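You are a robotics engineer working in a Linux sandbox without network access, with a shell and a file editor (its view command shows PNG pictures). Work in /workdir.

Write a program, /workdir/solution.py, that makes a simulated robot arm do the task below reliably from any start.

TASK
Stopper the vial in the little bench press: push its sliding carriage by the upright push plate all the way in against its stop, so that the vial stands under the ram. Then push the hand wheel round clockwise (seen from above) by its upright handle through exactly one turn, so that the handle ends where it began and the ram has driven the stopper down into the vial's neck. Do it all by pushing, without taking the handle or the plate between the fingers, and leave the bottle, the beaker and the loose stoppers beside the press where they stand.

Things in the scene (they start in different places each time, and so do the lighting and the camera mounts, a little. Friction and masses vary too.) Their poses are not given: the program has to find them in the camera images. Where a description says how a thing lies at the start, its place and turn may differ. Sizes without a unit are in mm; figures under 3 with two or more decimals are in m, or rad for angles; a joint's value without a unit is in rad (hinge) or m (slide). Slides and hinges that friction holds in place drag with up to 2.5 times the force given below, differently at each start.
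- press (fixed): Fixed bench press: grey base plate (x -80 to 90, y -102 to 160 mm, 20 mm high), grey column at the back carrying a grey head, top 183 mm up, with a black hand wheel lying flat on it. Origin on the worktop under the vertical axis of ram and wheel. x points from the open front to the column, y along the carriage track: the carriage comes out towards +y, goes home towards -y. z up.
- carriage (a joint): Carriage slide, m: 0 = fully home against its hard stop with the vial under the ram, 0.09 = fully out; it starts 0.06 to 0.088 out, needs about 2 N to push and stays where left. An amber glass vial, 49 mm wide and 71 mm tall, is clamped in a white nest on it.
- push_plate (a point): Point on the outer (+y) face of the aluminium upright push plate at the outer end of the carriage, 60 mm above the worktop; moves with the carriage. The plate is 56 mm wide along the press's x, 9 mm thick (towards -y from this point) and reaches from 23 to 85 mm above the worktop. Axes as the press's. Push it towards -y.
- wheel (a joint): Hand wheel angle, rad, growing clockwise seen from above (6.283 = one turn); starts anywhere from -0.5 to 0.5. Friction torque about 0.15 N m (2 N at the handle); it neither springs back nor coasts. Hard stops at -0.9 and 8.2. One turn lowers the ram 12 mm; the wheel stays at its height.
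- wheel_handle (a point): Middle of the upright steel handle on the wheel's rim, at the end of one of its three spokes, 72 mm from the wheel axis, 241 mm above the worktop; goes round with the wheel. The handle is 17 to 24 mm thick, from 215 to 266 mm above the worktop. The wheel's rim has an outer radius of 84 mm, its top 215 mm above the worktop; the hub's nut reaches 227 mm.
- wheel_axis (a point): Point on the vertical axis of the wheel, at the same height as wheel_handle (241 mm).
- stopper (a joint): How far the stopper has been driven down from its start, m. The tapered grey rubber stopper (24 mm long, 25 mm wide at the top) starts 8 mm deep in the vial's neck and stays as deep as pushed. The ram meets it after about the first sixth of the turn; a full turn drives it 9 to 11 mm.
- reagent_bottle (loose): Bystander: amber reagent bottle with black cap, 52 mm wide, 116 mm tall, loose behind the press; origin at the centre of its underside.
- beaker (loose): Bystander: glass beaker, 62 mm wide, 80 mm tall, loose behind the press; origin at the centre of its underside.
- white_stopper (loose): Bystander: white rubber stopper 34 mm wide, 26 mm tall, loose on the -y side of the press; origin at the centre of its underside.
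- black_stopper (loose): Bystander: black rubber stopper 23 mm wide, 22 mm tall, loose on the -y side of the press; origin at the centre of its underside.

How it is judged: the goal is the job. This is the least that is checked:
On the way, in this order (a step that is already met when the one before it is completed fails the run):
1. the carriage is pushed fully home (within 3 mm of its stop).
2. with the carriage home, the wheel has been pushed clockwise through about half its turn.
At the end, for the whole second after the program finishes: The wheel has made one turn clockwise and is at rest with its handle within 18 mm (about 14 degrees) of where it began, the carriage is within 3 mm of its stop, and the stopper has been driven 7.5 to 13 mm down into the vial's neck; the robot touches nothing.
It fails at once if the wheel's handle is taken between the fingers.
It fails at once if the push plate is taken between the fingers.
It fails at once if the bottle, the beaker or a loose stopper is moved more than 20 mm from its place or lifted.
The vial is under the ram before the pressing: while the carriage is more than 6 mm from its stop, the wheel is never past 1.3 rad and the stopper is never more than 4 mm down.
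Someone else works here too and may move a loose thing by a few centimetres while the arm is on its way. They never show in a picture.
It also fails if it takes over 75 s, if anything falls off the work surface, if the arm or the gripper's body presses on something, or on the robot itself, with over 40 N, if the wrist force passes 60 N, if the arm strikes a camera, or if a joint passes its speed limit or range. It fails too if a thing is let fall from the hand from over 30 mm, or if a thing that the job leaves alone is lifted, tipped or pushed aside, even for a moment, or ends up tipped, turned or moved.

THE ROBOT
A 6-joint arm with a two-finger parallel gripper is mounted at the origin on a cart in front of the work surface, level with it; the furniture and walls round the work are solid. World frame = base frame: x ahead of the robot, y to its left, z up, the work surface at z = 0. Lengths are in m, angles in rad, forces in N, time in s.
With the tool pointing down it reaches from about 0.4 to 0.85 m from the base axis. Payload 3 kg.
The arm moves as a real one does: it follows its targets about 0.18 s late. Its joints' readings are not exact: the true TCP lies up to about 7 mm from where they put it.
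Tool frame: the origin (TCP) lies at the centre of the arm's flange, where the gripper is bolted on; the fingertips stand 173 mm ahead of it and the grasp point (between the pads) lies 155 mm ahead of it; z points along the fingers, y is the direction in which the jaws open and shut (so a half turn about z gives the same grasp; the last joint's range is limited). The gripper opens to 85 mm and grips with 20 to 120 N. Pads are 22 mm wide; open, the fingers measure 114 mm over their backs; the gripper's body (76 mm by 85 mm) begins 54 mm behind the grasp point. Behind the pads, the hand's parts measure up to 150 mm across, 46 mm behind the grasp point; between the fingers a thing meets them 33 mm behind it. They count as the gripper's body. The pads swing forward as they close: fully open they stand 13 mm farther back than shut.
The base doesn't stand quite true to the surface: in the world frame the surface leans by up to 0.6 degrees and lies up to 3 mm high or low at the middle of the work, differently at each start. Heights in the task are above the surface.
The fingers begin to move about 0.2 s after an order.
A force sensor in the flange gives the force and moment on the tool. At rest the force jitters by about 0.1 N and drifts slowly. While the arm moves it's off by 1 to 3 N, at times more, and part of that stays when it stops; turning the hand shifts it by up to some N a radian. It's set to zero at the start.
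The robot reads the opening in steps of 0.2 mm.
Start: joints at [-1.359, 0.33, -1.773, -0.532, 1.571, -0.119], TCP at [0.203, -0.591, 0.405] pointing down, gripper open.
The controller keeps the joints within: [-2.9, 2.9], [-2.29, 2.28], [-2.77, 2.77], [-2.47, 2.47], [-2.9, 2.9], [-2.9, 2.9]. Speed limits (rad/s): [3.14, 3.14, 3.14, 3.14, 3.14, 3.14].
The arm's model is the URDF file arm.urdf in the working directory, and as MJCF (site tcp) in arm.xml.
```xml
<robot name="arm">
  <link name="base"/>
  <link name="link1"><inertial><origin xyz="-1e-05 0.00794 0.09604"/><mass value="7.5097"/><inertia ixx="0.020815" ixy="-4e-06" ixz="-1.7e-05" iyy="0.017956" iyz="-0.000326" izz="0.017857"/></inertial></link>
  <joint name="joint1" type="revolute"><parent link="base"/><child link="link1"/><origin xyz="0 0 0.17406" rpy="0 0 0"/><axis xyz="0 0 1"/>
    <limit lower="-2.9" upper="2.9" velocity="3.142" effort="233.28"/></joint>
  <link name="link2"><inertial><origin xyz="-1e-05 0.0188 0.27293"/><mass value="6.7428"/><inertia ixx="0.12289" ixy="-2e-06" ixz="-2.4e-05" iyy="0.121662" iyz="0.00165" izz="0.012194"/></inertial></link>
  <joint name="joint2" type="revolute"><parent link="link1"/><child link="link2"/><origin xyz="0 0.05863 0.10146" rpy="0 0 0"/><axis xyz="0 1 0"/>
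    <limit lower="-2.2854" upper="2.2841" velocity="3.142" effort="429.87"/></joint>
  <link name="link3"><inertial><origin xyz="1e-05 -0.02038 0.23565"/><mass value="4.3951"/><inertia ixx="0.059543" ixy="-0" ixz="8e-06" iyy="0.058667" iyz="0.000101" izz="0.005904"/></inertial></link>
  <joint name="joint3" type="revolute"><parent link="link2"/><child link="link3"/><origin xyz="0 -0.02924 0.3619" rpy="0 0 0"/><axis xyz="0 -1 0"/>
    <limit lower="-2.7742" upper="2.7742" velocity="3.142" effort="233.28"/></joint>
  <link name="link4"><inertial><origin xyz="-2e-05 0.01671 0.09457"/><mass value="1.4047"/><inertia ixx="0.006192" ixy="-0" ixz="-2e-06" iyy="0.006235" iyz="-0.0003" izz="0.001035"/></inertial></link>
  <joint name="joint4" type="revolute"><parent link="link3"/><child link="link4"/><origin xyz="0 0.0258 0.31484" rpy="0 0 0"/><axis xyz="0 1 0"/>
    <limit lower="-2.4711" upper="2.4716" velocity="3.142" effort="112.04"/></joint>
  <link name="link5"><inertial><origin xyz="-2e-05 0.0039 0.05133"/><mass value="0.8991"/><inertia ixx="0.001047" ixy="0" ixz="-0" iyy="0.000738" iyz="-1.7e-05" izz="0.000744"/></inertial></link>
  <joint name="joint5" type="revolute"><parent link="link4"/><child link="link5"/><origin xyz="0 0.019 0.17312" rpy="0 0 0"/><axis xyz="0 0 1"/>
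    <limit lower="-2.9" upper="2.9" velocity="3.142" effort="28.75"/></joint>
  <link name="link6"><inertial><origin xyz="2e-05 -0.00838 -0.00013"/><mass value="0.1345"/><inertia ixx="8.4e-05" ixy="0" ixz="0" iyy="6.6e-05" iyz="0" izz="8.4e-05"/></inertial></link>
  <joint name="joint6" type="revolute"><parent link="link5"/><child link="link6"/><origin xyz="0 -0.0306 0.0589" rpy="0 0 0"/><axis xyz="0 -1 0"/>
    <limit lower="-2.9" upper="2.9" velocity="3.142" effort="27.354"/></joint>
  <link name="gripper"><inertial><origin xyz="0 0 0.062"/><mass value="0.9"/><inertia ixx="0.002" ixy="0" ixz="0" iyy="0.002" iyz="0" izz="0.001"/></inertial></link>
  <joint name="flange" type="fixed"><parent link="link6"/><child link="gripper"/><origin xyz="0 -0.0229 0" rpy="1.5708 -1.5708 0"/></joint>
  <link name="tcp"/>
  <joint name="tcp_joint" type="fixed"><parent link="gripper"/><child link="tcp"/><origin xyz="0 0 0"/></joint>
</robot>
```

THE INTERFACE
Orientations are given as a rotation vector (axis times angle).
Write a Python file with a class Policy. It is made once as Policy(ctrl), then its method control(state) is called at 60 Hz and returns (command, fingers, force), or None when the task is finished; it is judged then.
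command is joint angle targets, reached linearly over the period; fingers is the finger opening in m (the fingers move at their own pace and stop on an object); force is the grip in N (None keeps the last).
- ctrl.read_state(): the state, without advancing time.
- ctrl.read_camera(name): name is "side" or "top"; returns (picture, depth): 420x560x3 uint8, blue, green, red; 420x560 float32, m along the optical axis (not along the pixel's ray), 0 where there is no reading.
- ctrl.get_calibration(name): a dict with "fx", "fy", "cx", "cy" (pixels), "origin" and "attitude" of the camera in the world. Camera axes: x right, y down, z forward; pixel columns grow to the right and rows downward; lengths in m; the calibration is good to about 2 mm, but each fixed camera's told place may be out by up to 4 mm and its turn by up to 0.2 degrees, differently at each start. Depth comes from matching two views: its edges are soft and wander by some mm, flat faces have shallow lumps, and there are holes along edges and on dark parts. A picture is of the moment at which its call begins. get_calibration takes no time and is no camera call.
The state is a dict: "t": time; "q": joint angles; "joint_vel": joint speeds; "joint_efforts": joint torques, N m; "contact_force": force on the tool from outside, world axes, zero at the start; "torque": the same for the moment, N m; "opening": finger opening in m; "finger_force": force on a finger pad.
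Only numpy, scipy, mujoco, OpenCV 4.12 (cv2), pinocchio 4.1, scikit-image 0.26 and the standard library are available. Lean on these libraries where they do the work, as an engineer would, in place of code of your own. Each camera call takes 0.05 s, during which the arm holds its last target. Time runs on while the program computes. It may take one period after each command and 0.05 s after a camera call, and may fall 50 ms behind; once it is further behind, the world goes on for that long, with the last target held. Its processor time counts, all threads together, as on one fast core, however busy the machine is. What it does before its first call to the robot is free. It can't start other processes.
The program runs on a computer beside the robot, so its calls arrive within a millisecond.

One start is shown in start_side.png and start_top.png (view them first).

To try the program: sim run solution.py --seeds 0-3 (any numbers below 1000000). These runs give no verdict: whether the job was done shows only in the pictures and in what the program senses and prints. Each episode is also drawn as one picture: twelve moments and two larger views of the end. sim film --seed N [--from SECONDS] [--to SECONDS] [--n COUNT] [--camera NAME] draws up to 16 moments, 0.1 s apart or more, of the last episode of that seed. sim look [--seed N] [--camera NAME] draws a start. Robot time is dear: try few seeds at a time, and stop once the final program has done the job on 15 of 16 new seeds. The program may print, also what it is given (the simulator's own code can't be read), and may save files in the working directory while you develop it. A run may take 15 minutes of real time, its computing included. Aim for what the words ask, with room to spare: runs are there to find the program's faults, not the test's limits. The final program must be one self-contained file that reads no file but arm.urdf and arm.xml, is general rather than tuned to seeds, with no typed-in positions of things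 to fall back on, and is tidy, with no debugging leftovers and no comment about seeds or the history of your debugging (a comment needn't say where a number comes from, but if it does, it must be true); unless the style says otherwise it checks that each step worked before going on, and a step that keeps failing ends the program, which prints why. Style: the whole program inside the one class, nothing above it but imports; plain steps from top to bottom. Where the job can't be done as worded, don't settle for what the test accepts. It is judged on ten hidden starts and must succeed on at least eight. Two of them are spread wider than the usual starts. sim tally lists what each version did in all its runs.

```bash
cd /workdir; ls -la; cat arm.xml; sim --help; nproc
```

View /workdir/start_side.png

View /workdir/start_top.png

```text
total 624
drwxr-xr-x  3 agent agent   4096 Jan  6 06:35 .
drwxr-xr-x 23 root  root    4096 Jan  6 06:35 ..
-rw-r--r--  1 agent agent   3051 Jan  1  1970 arm.urdf
-rw-r--r--  1 agent agent   2085 Jan  1  1970 arm.xml
drwxr-xr-x  2 agent agent   4096 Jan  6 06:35 pics
-rw-r--r--  1 agent agent 296367 Jan  1  1970 start_side.png
-rw-r--r--  1 agent agent 318107 Jan  1  1970 start_top.png
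<mujoco model="arm">
  <compiler angle="radian" eulerseq="XYZ"/>
  <worldbody>
    <body name="link1" pos="0 0 0.17406" euler="0 0 0">
      <joint name="joint1" axis="0 0 1" range="-2.9 2.9" armature="1.48"/>
      <inertial pos="-1e-05 0.00794 0.09604" mass="7.5097" fullinertia="0.020815 0.017956 0.017857 -4e-06 -1.7e-05 -0.000326"/>
      <body name="link2" pos="0 0.05863 0.10146" euler="0 0 0">
        <joint name="joint2" axis="0 1 0" range="-2.2854 2.2841" armature="2.89"/>
        <inertial pos="-1e-05 0.0188 0.27293" mass="6.7428" fullinertia="0.12289 0.121662 0.012194 -2e-06 -2.4e-05 0.00165"/>
        <body name="link3" pos="0 -0.02924 0.3619" euler="0 0 0">
          <joint name="joint3" axis="0 -1 0" range="-2.7742 2.7742" armature="1.11"/>
          <inertial pos="1e-05 -0.02038 0.23565" mass="4.3951" fullinertia="0.059543 0.058667 0.005904 -0 8e-06 0.000101"/>
          <body name="link4" pos="0 0.0258 0.31484" euler="0 0 0">
            <joint name="joint4" axis="0 1 0" range="-2.4711 2.4716" armature="0.72"/>
            <inertial pos="-2e-05 0.01671 0.09457" mass="1.4047" fullinertia="0.006192 0.006235 0.001035 -0 -2e-06 -0.0003"/>
            <body name="link5" pos="0 0.019 0.17312" euler="0 0 0">
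              <joint name="joint5" axis="0 0 1" range="-2.9 2.9" armature="0.153"/>
              <inertial pos="-2e-05 0.0039 0.05133" mass="0.8991" fullinertia="0.001047 0.000738 0.000744 0 -0 -1.7e-05"/>
              <body name="link6" pos="0 -0.0306 0.0589" euler="0 0 0">
                <joint name="joint6" axis="0 -1 0" range="-2.9 2.9" armature="0.136"/>
                <inertial pos="2e-05 -0.00838 -0.00013" mass="0.1345" fullinertia="8.4e-05 6.6e-05 8.4e-05 0 0 0"/>
                <body name="gripper" pos="0 -0.0229 0" euler="1.5708 -1.5708 0">
                  <inertial pos="0 0 0.062" mass="0.9" diaginertia="0.002 0.002 0.001"/>
                  <site name="tcp" pos="0 0 0"/>
                </body>
              </body>
            </body>
          </body>
        </body>
      </body>
    </body>
  </worldbody>
</mujoco>usage: sim [-h] {run,look,film,tally} ...

positional arguments:
  {run,look,film,tally}

options:
  -h, --help            show this help message and exit
4
```

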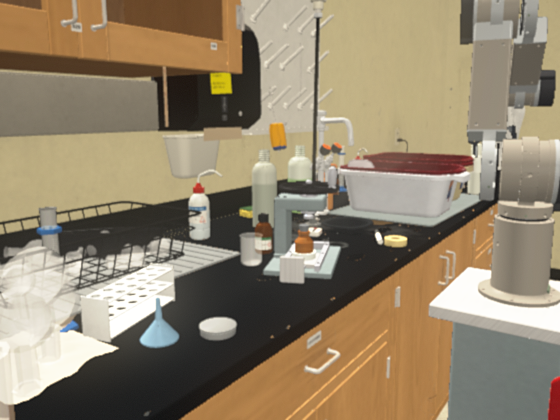

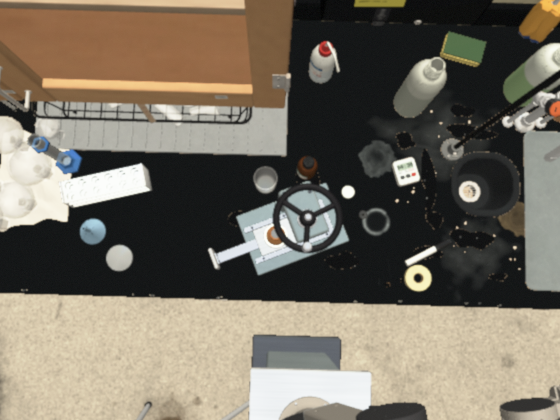

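```bash
cd /workdir; sim run --help; sim look --help; sim film --help; mkdir -p data; cat > grab.py <<'E'
import numpy as np, pickle, time, os
class Policy:
    def __init__(s, ctrl):
        d={}
        for n in ("top","side"):
            d[n]=[ctrl.read_camera(n) for _ in range(3)]
            d[n+"_cal"]=ctrl.get_calibration(n)
        d["state"]=ctrl.read_state()
        print(d["top_cal"],d["side_cal"],d["state"])
        pickle.dump(d,open("/workdir/data/g%d.pkl"%time.time_ns(),"wb"))
    def control(s,state): return None
E
sim run grab.py --seeds 0-3; ls data pics
```

```text
usage: sim run [-h] [--seeds SEEDS] [--film] program

positional arguments:
  program

options:
  -h, --help     show this help message and exit
  --seeds SEEDS
  --film
usage: sim look [-h] [--seed SEED] [--camera CAMERA]

options:
  -h, --help       show this help message and exit
  --seed SEED
  --camera CAMERA
usage: sim film [-h] [--seed SEED] [--from START] [--to STOP] [--n N]
                [--camera CAMERA]

options:
  -h, --help       show this help message and exit
  --seed SEED
  --from START
  --to STOP
  --n N
  --camera CAMERA
seed 0: ran (1.6 s)
  peaks (forces smoothed over 0.04 s; joint_speed as a share of its limit): {'wrist_N': 0.02, 'joint_speed': 0.0}
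  printed:
    {'fx': 563.9896958030544, 'fy': 563.9896958030544, 'cx': 271.9142281969956, 'cy': 210.00076498235953, 'origin': array([0.37690867, 0.12574   , 1.51117667]), 'attitude': array([-2.15566627,  2.14741159, -0.13791349])} {'fx': 510.4589306656672, 'fy': 510.4589306656672, 'cx': 282.30761479297695, 'cy': 203.2289416508386, 'origin': array([-0.19920632,  1.18792057,  0.419082  ]), 'attitude': array([-0.61663626,  2.07948586, -1.69769099])} {'t': 0.3, 'q': array([-1.3589706 ,  0.33038421, -1.77328334, -0.5316689 ,  1.5707984 ,
           -0.11900076]), 'joint_vel': array([-1.82894868e-04,  5.92264627e-04, -6.78829171e-05, -2.01153067e-03,
           -4.57276357e-04,  5.36395370e-04]), 'joint_efforts': array([-7.17329461e-02, -5.28700543e+01,  2.31592118e+01, -5.68209120e+00,
           -4.48059579e-03,  4.43164206e-03]), 'contact_force': array([-0.12697965,  0.04024892, -0.07242129]), 'torque': array([ 0.01389075, -0.00197838, -0.00057236]), 'finger_force': 0.0, 'opening': 0.08531000000000001}
seed 1: ran (1.6 s)
  peaks (forces smoothed over 0.04 s; joint_speed as a share of its limit): {'wrist_N': 0.02, 'joint_speed': 0.0}
  printed:
    {'fx': 563.9896958030544, 'fy': 563.9896958030544, 'cx': 271.9142281969956, 'cy': 210.00076498235953, 'origin': array([0.39136794, 0.12353021, 1.50670067]), 'attitude': array([-2.15294072,  2.19407699, -0.11632221])} {'fx': 510.4589306656672, 'fy': 510.4589306656672, 'cx': 282.30761479297695, 'cy': 203.2289416508386, 'origin': array([-0.17813875,  1.19567472,  0.43855758]), 'attitude': array([-0.62551488,  2.11689725, -1.69627064])} {'t': 0.3, 'q': array([-1.35917248,  0.33037794, -1.77328184, -0.53167208,  1.57079509,
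           -0.11900027]), 'joint_vel': array([ 6.27483390e-04, -2.45292241e-04, -4.46780003e-04,  7.30749985e-05,
           -4.53345663e-05, -3.47213503e-06]), 'joint_efforts': array([ 3.20438778e-01, -5.29820285e+01,  2.30707239e+01, -5.64740157e+00,
           -1.56252425e-02,  2.65672403e-02]), 'contact_force': array([-0.17512066, -0.13188934,  0.00917145]), 'torque': array([ 0.00653241, -0.00199502,  0.00107109]), 'finger_force': 0.0, 'opening': 0.08531000000000001}
seed 2: ran (1.6 s)
  peaks (forces smoothed over 0.04 s; joint_speed as a share of its limit): {'wrist_N': 0.02, 'joint_speed': 0.0}
  printed:
    {'fx': 563.9896958030544, 'fy': 563.9896958030544, 'cx': 271.9142281969956, 'cy': 210.00076498235953, 'origin': array([0.3607199 , 0.10550996, 1.5311773 ]), 'attitude': array([-2.11733317,  2.18128679, -0.12688822])} {'fx': 510.4589306656672, 'fy': 510.4589306656672, 'cx': 282.30761479297695, 'cy': 203.2289416508386, 'origin': array([-0.1779819 ,  1.18616386,  0.43355881]), 'attitude': array([-0.61763161,  2.08074383, -1.67767139])} {'t': 0.3, 'q': array([-1.35892002,  0.33038211, -1.77328157, -0.53166947,  1.57079997,
           -0.11900423]), 'joint_vel': array([ 1.19612535e-04, -9.18643734e-05, -2.32033300e-04, -4.95119211e-04,
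            5.28526111e-04,  1.99117545e-04]), 'joint_efforts': array([-1.64680001e-01, -3.74061976e+01,  2.31362437e+01, -5.65331089e+00,
           -1.17097131e-02, -5.74775371e-03]), 'contact_force': array([ 0.1229277 , -0.16734806,  0.02548896]), 'torque': array([0.00061424, 0.01183727, 0.00177878]), 'finger_force': 0.0, 'opening': 0.08531000000000001}
seed 3: ran (1.6 s)
  peaks (forces smoothed over 0.04 s; joint_speed as a share of its limit): {'wrist_N': 0.03, 'joint_speed': 0.0}
  printed:
    {'fx': 563.9896958030544, 'fy': 563.9896958030544, 'cx': 271.9142281969956, 'cy': 210.00076498235953, 'origin': array([0.36375404, 0.1111945 , 1.52336632]), 'attitude': array([-2.13946025,  2.16735263, -0.12714277])} {'fx': 510.4589306656672, 'fy': 510.4589306656672, 'cx': 282.30761479297695, 'cy': 203.2289416508386, 'origin': array([-0.20379026,  1.18459133,  0.41763621]), 'attitude': array([-0.68372323,  2.07492754, -1.6993827 ])} {'t': 0.3, 'q': array([-1.35882961,  0.33038693, -1.77328496, -0.5316711 ,  1.57080264,
           -0.1190011 ]), 'joint_vel': array([ 0.00065842,  0.00144201,  0.00050064,  0.00048648, -0.00069298,
           -0.00058412]), 'joint_efforts': array([-3.25042901e+00, -5.30522286e+01,  2.30724074e+01, -5.65631351e+00,
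           -2.41739322e-02, -6.27850509e-02]), 'contact_force': array([-0.03889635,  0.09576248, -0.07371515]), 'torque': array([0.00775303, 0.0077431 , 0.00786207]), 'finger_force': 0.0, 'opening': 0.08531000000000001}
4 run
data:
g1799217398111239917.pkl
g1799217398157978458.pkl
g1799217398376490256.pkl
g1799217398649126356.pkl

pics:
```

```bash
cd /workdir; cat > viz.py <<'E'
import numpy as np, pickle, glob, cv2
from scipy.spatial.transform import Rotation as R
def cloud(dep,c):
    v,u=np.indices(dep.shape)
    P=np.stack([(u-c['cx'])/c['fx']*dep,(v-c['cy'])/c['fy']*dep,dep],-1)
    return P@R.from_rotvec(c['attitude']).as_matrix().T+c['origin']
if __name__=="__main__":
  rows=[];rows2=[]
  for f in sorted(glob.glob('data/g*.pkl')):
    d=pickle.load(open(f,'rb'))
    im,dep=d['top'][0];P=cloud(dep,d['top_cal'])
    z=cv2.applyColorMap(np.clip((P[...,2]+.02)/.3*255,0,255).astype('u1'),cv2.COLORMAP_TURBO);z[dep==0]=0
    s=np.s_[140:310,180:400]
    rows.append(np.vstack([cv2.resize(a[s],None,fx=3,fy=3,interpolation=cv2.INTER_NEAREST) for a in (im,z)]))
    im,dep=d['side'][0];P=cloud(dep,d['side_cal'])
    z=cv2.applyColorMap(np.clip((P[...,1]+.2)/.6*255,0,255).astype('u1'),cv2.COLORMAP_TURBO);z[dep==0]=0
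    s=np.s_[140:310,200:420]
    rows2.append(np.vstack([cv2.resize(a[s],None,fx=3,fy=3,interpolation=cv2.INTER_NEAREST) for a in (im,z)]))
  cv2.imwrite('t.png',np.hstack(rows));cv2.imwrite('s.png',np.hstack(rows2))
E
python3 viz.py
```

View /workdir/t.png

View /workdir/s.png

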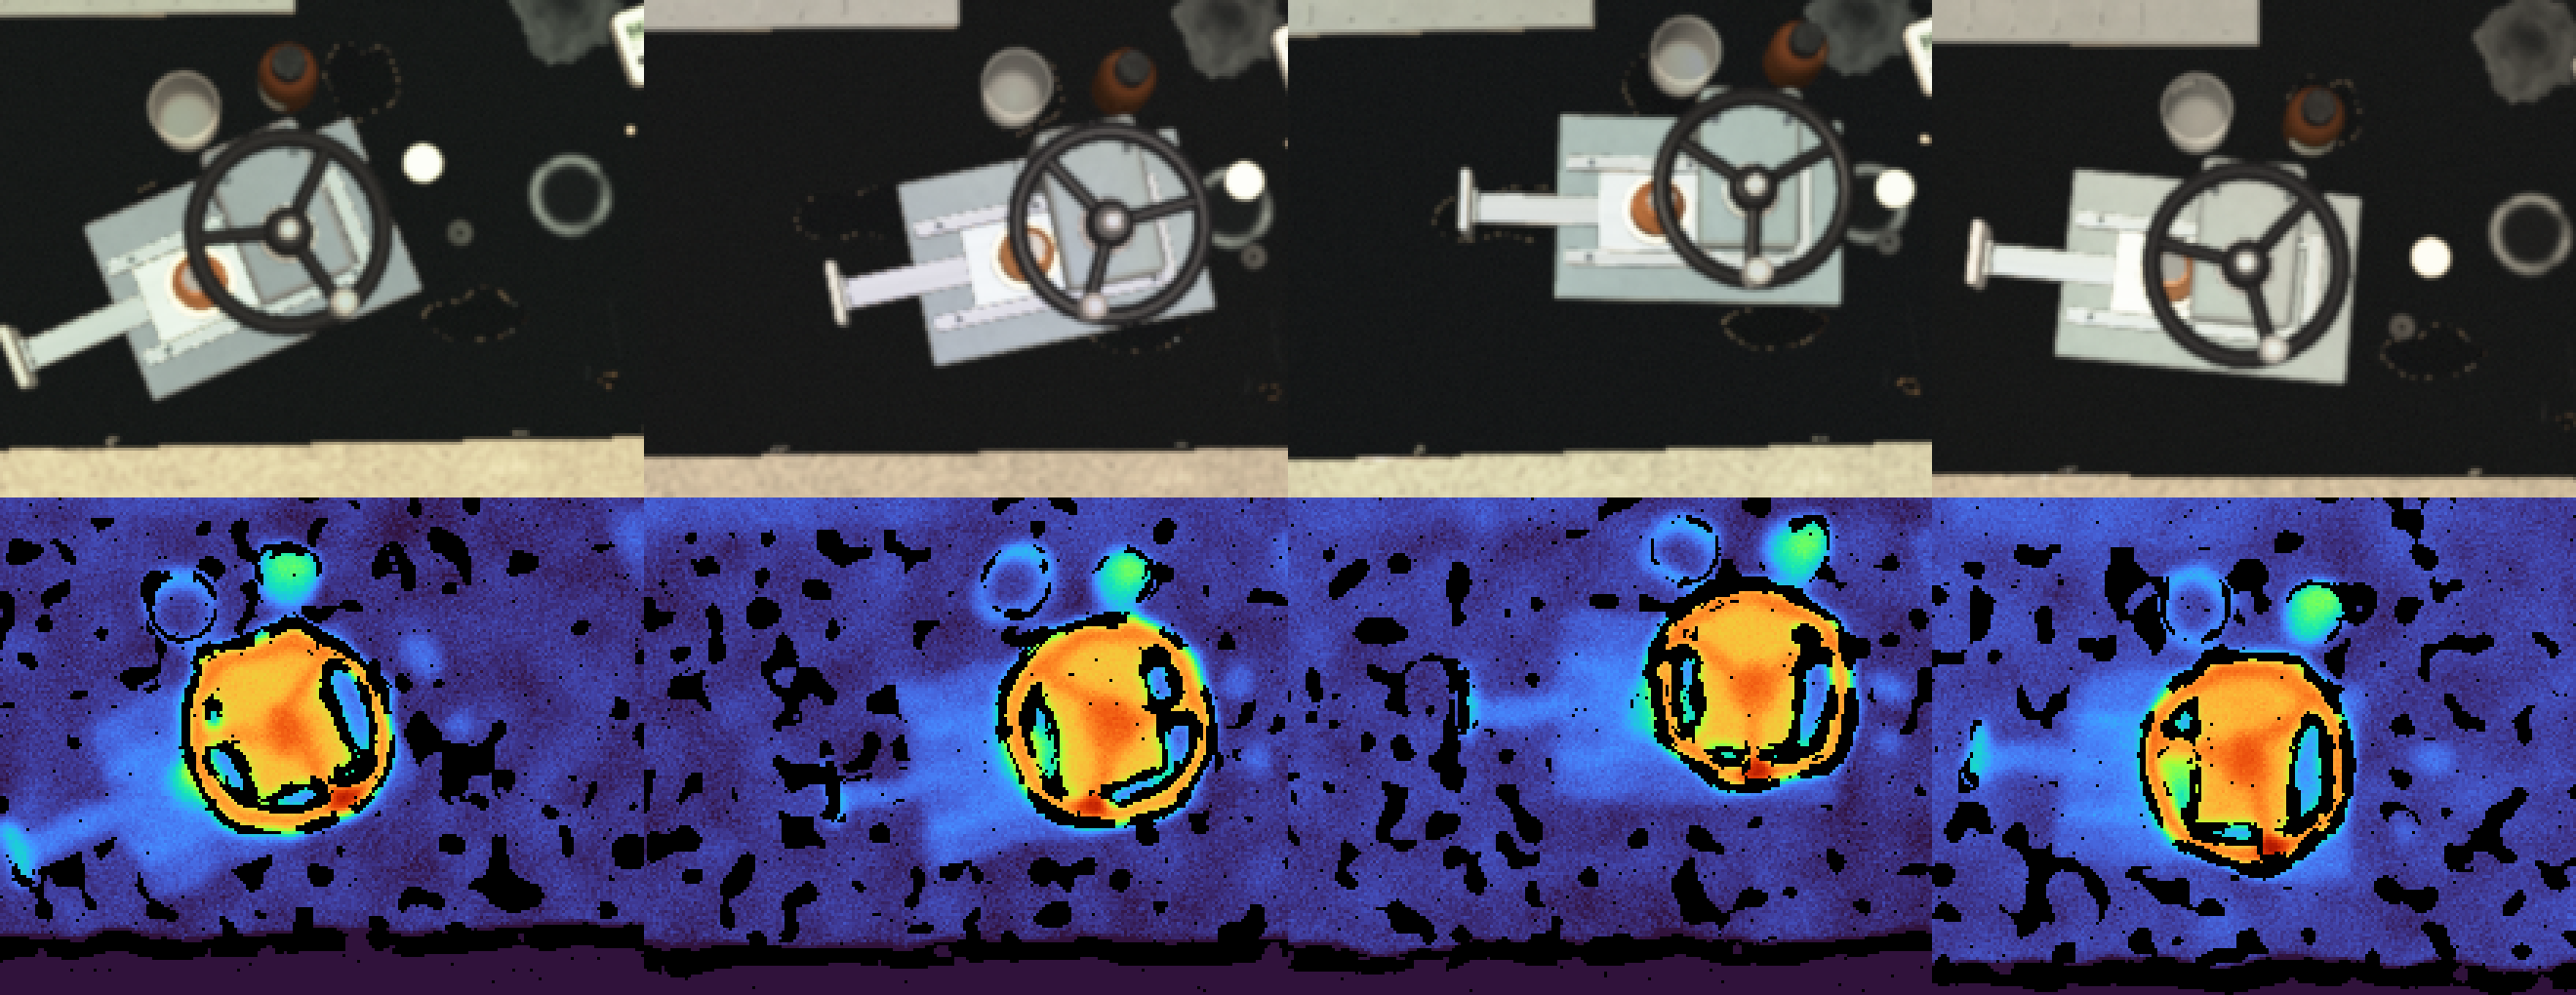

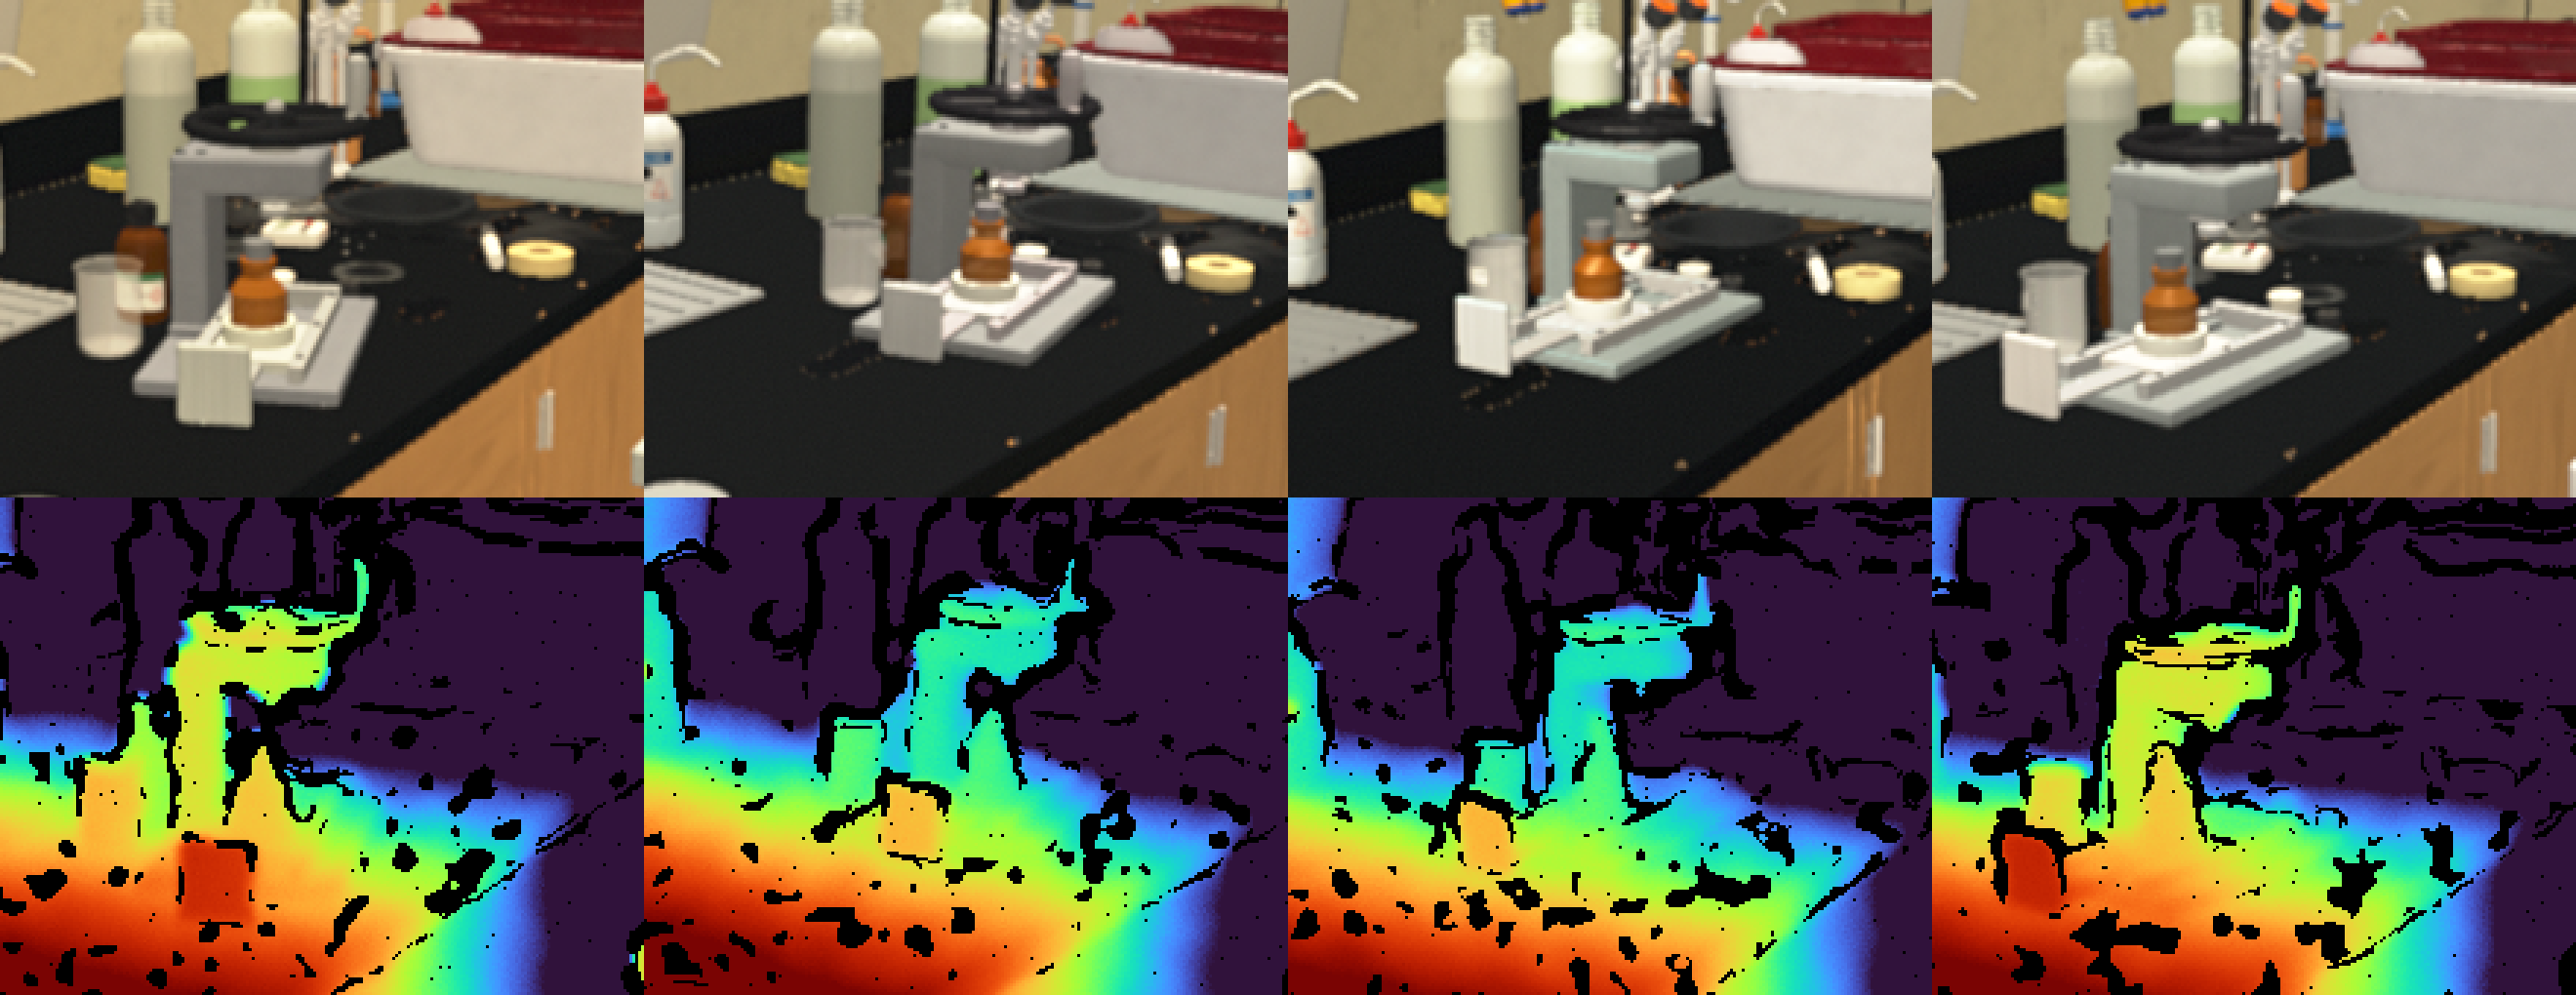

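```bash
cd /workdir; cat > viz2.py <<'E'
from viz import *
import mujoco
fs=sorted(glob.glob('data/g*.pkl'))
H=np.full((320,500),-.1)
for f in fs[:1]:
  d=pickle.load(open(f,'rb'))
  for n in('top','side'):
    im,dep=d[n][0];P=cloud(dep,d[n+'_cal'])[dep>0]
    i=((1.3-P[:,0])/.005).astype(int);j=((1.25-P[:,1])/.005).astype(int)
    k=(i>=0)&(i<320)&(j>=0)&(j<500)
    np.maximum.at(H,(i[k],j[k]),P[k,2])
z=cv2.applyColorMap(np.clip((H+.1)/1.0*255,0,255).astype('u1'),cv2.COLORMAP_TURBO)
z=cv2.resize(z,None,fx=3,fy=3,interpolation=0)
for x in np.arange(-.2,1.3,.2): cv2.putText(z,'%.1f'%x,(0,int((1.3-x)/.005*3)),0,.5,(255,255,255)); cv2.line(z,(0,int((1.3-x)*600)),(1500,int((1.3-x)*600)),(128,128,128))
for y in np.arange(-1.2,1.3,.2): cv2.putText(z,'%.1f'%y,(int((1.25-y)*600),15),0,.5,(255,255,255)); cv2.line(z,(int((1.25-y)*600),0),(int((1.25-y)*600),960),(128,128,128))
cv2.imwrite('h.png',z)
m=mujoco.MjModel.from_xml_path('arm.xml');D=mujoco.MjData(m)
for q in ([-1.359,0.33,-1.773,-0.532,1.571,-0.119],[0,0.33,-1.773,-0.532,1.571,0],[0,0.33,-1.773,-0.532,1.571,0.5]):
  D.qpos[:]=q;mujoco.mj_forward(m,D);print(D.xpos.round(3),D.site_xmat.reshape(3,3).round(2))
E
python3 viz2.py; sim look --seed 5; ls pics
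```

View /workdir/h.png

```text
[[ 0.     0.     0.   ]
 [ 0.     0.     0.174]
 [ 0.057  0.012  0.276]
 [ 0.053 -0.108  0.618]
 [ 0.136 -0.368  0.458]
 [ 0.191 -0.534  0.458]
 [ 0.203 -0.591  0.427]
 [ 0.203 -0.591  0.405]] [[ 0.32 -0.95  0.  ]
 [-0.95 -0.32  0.  ]
 [-0.   -0.   -1.  ]]
[[0.    0.    0.   ]
 [0.    0.    0.174]
 [0.    0.059 0.276]
 [0.117 0.029 0.618]
 [0.389 0.055 0.458]
 [0.562 0.074 0.458]
 [0.621 0.074 0.427]
 [0.621 0.074 0.405]] [[ 1. -0. -0.]
 [-0. -1.  0.]
 [-0. -0. -1.]]
[[0.    0.    0.   ]
 [0.    0.    0.174]
 [0.    0.059 0.276]
 [0.117 0.029 0.618]
 [0.389 0.055 0.458]
 [0.562 0.074 0.458]
 [0.621 0.074 0.427]
 [0.621 0.074 0.405]] [[ 0.88 -0.48 -0.  ]
 [-0.48 -0.88  0.  ]
 [-0.   -0.   -1.  ]]
picture: /workdir/pics/look_1.png
look_1.png
```

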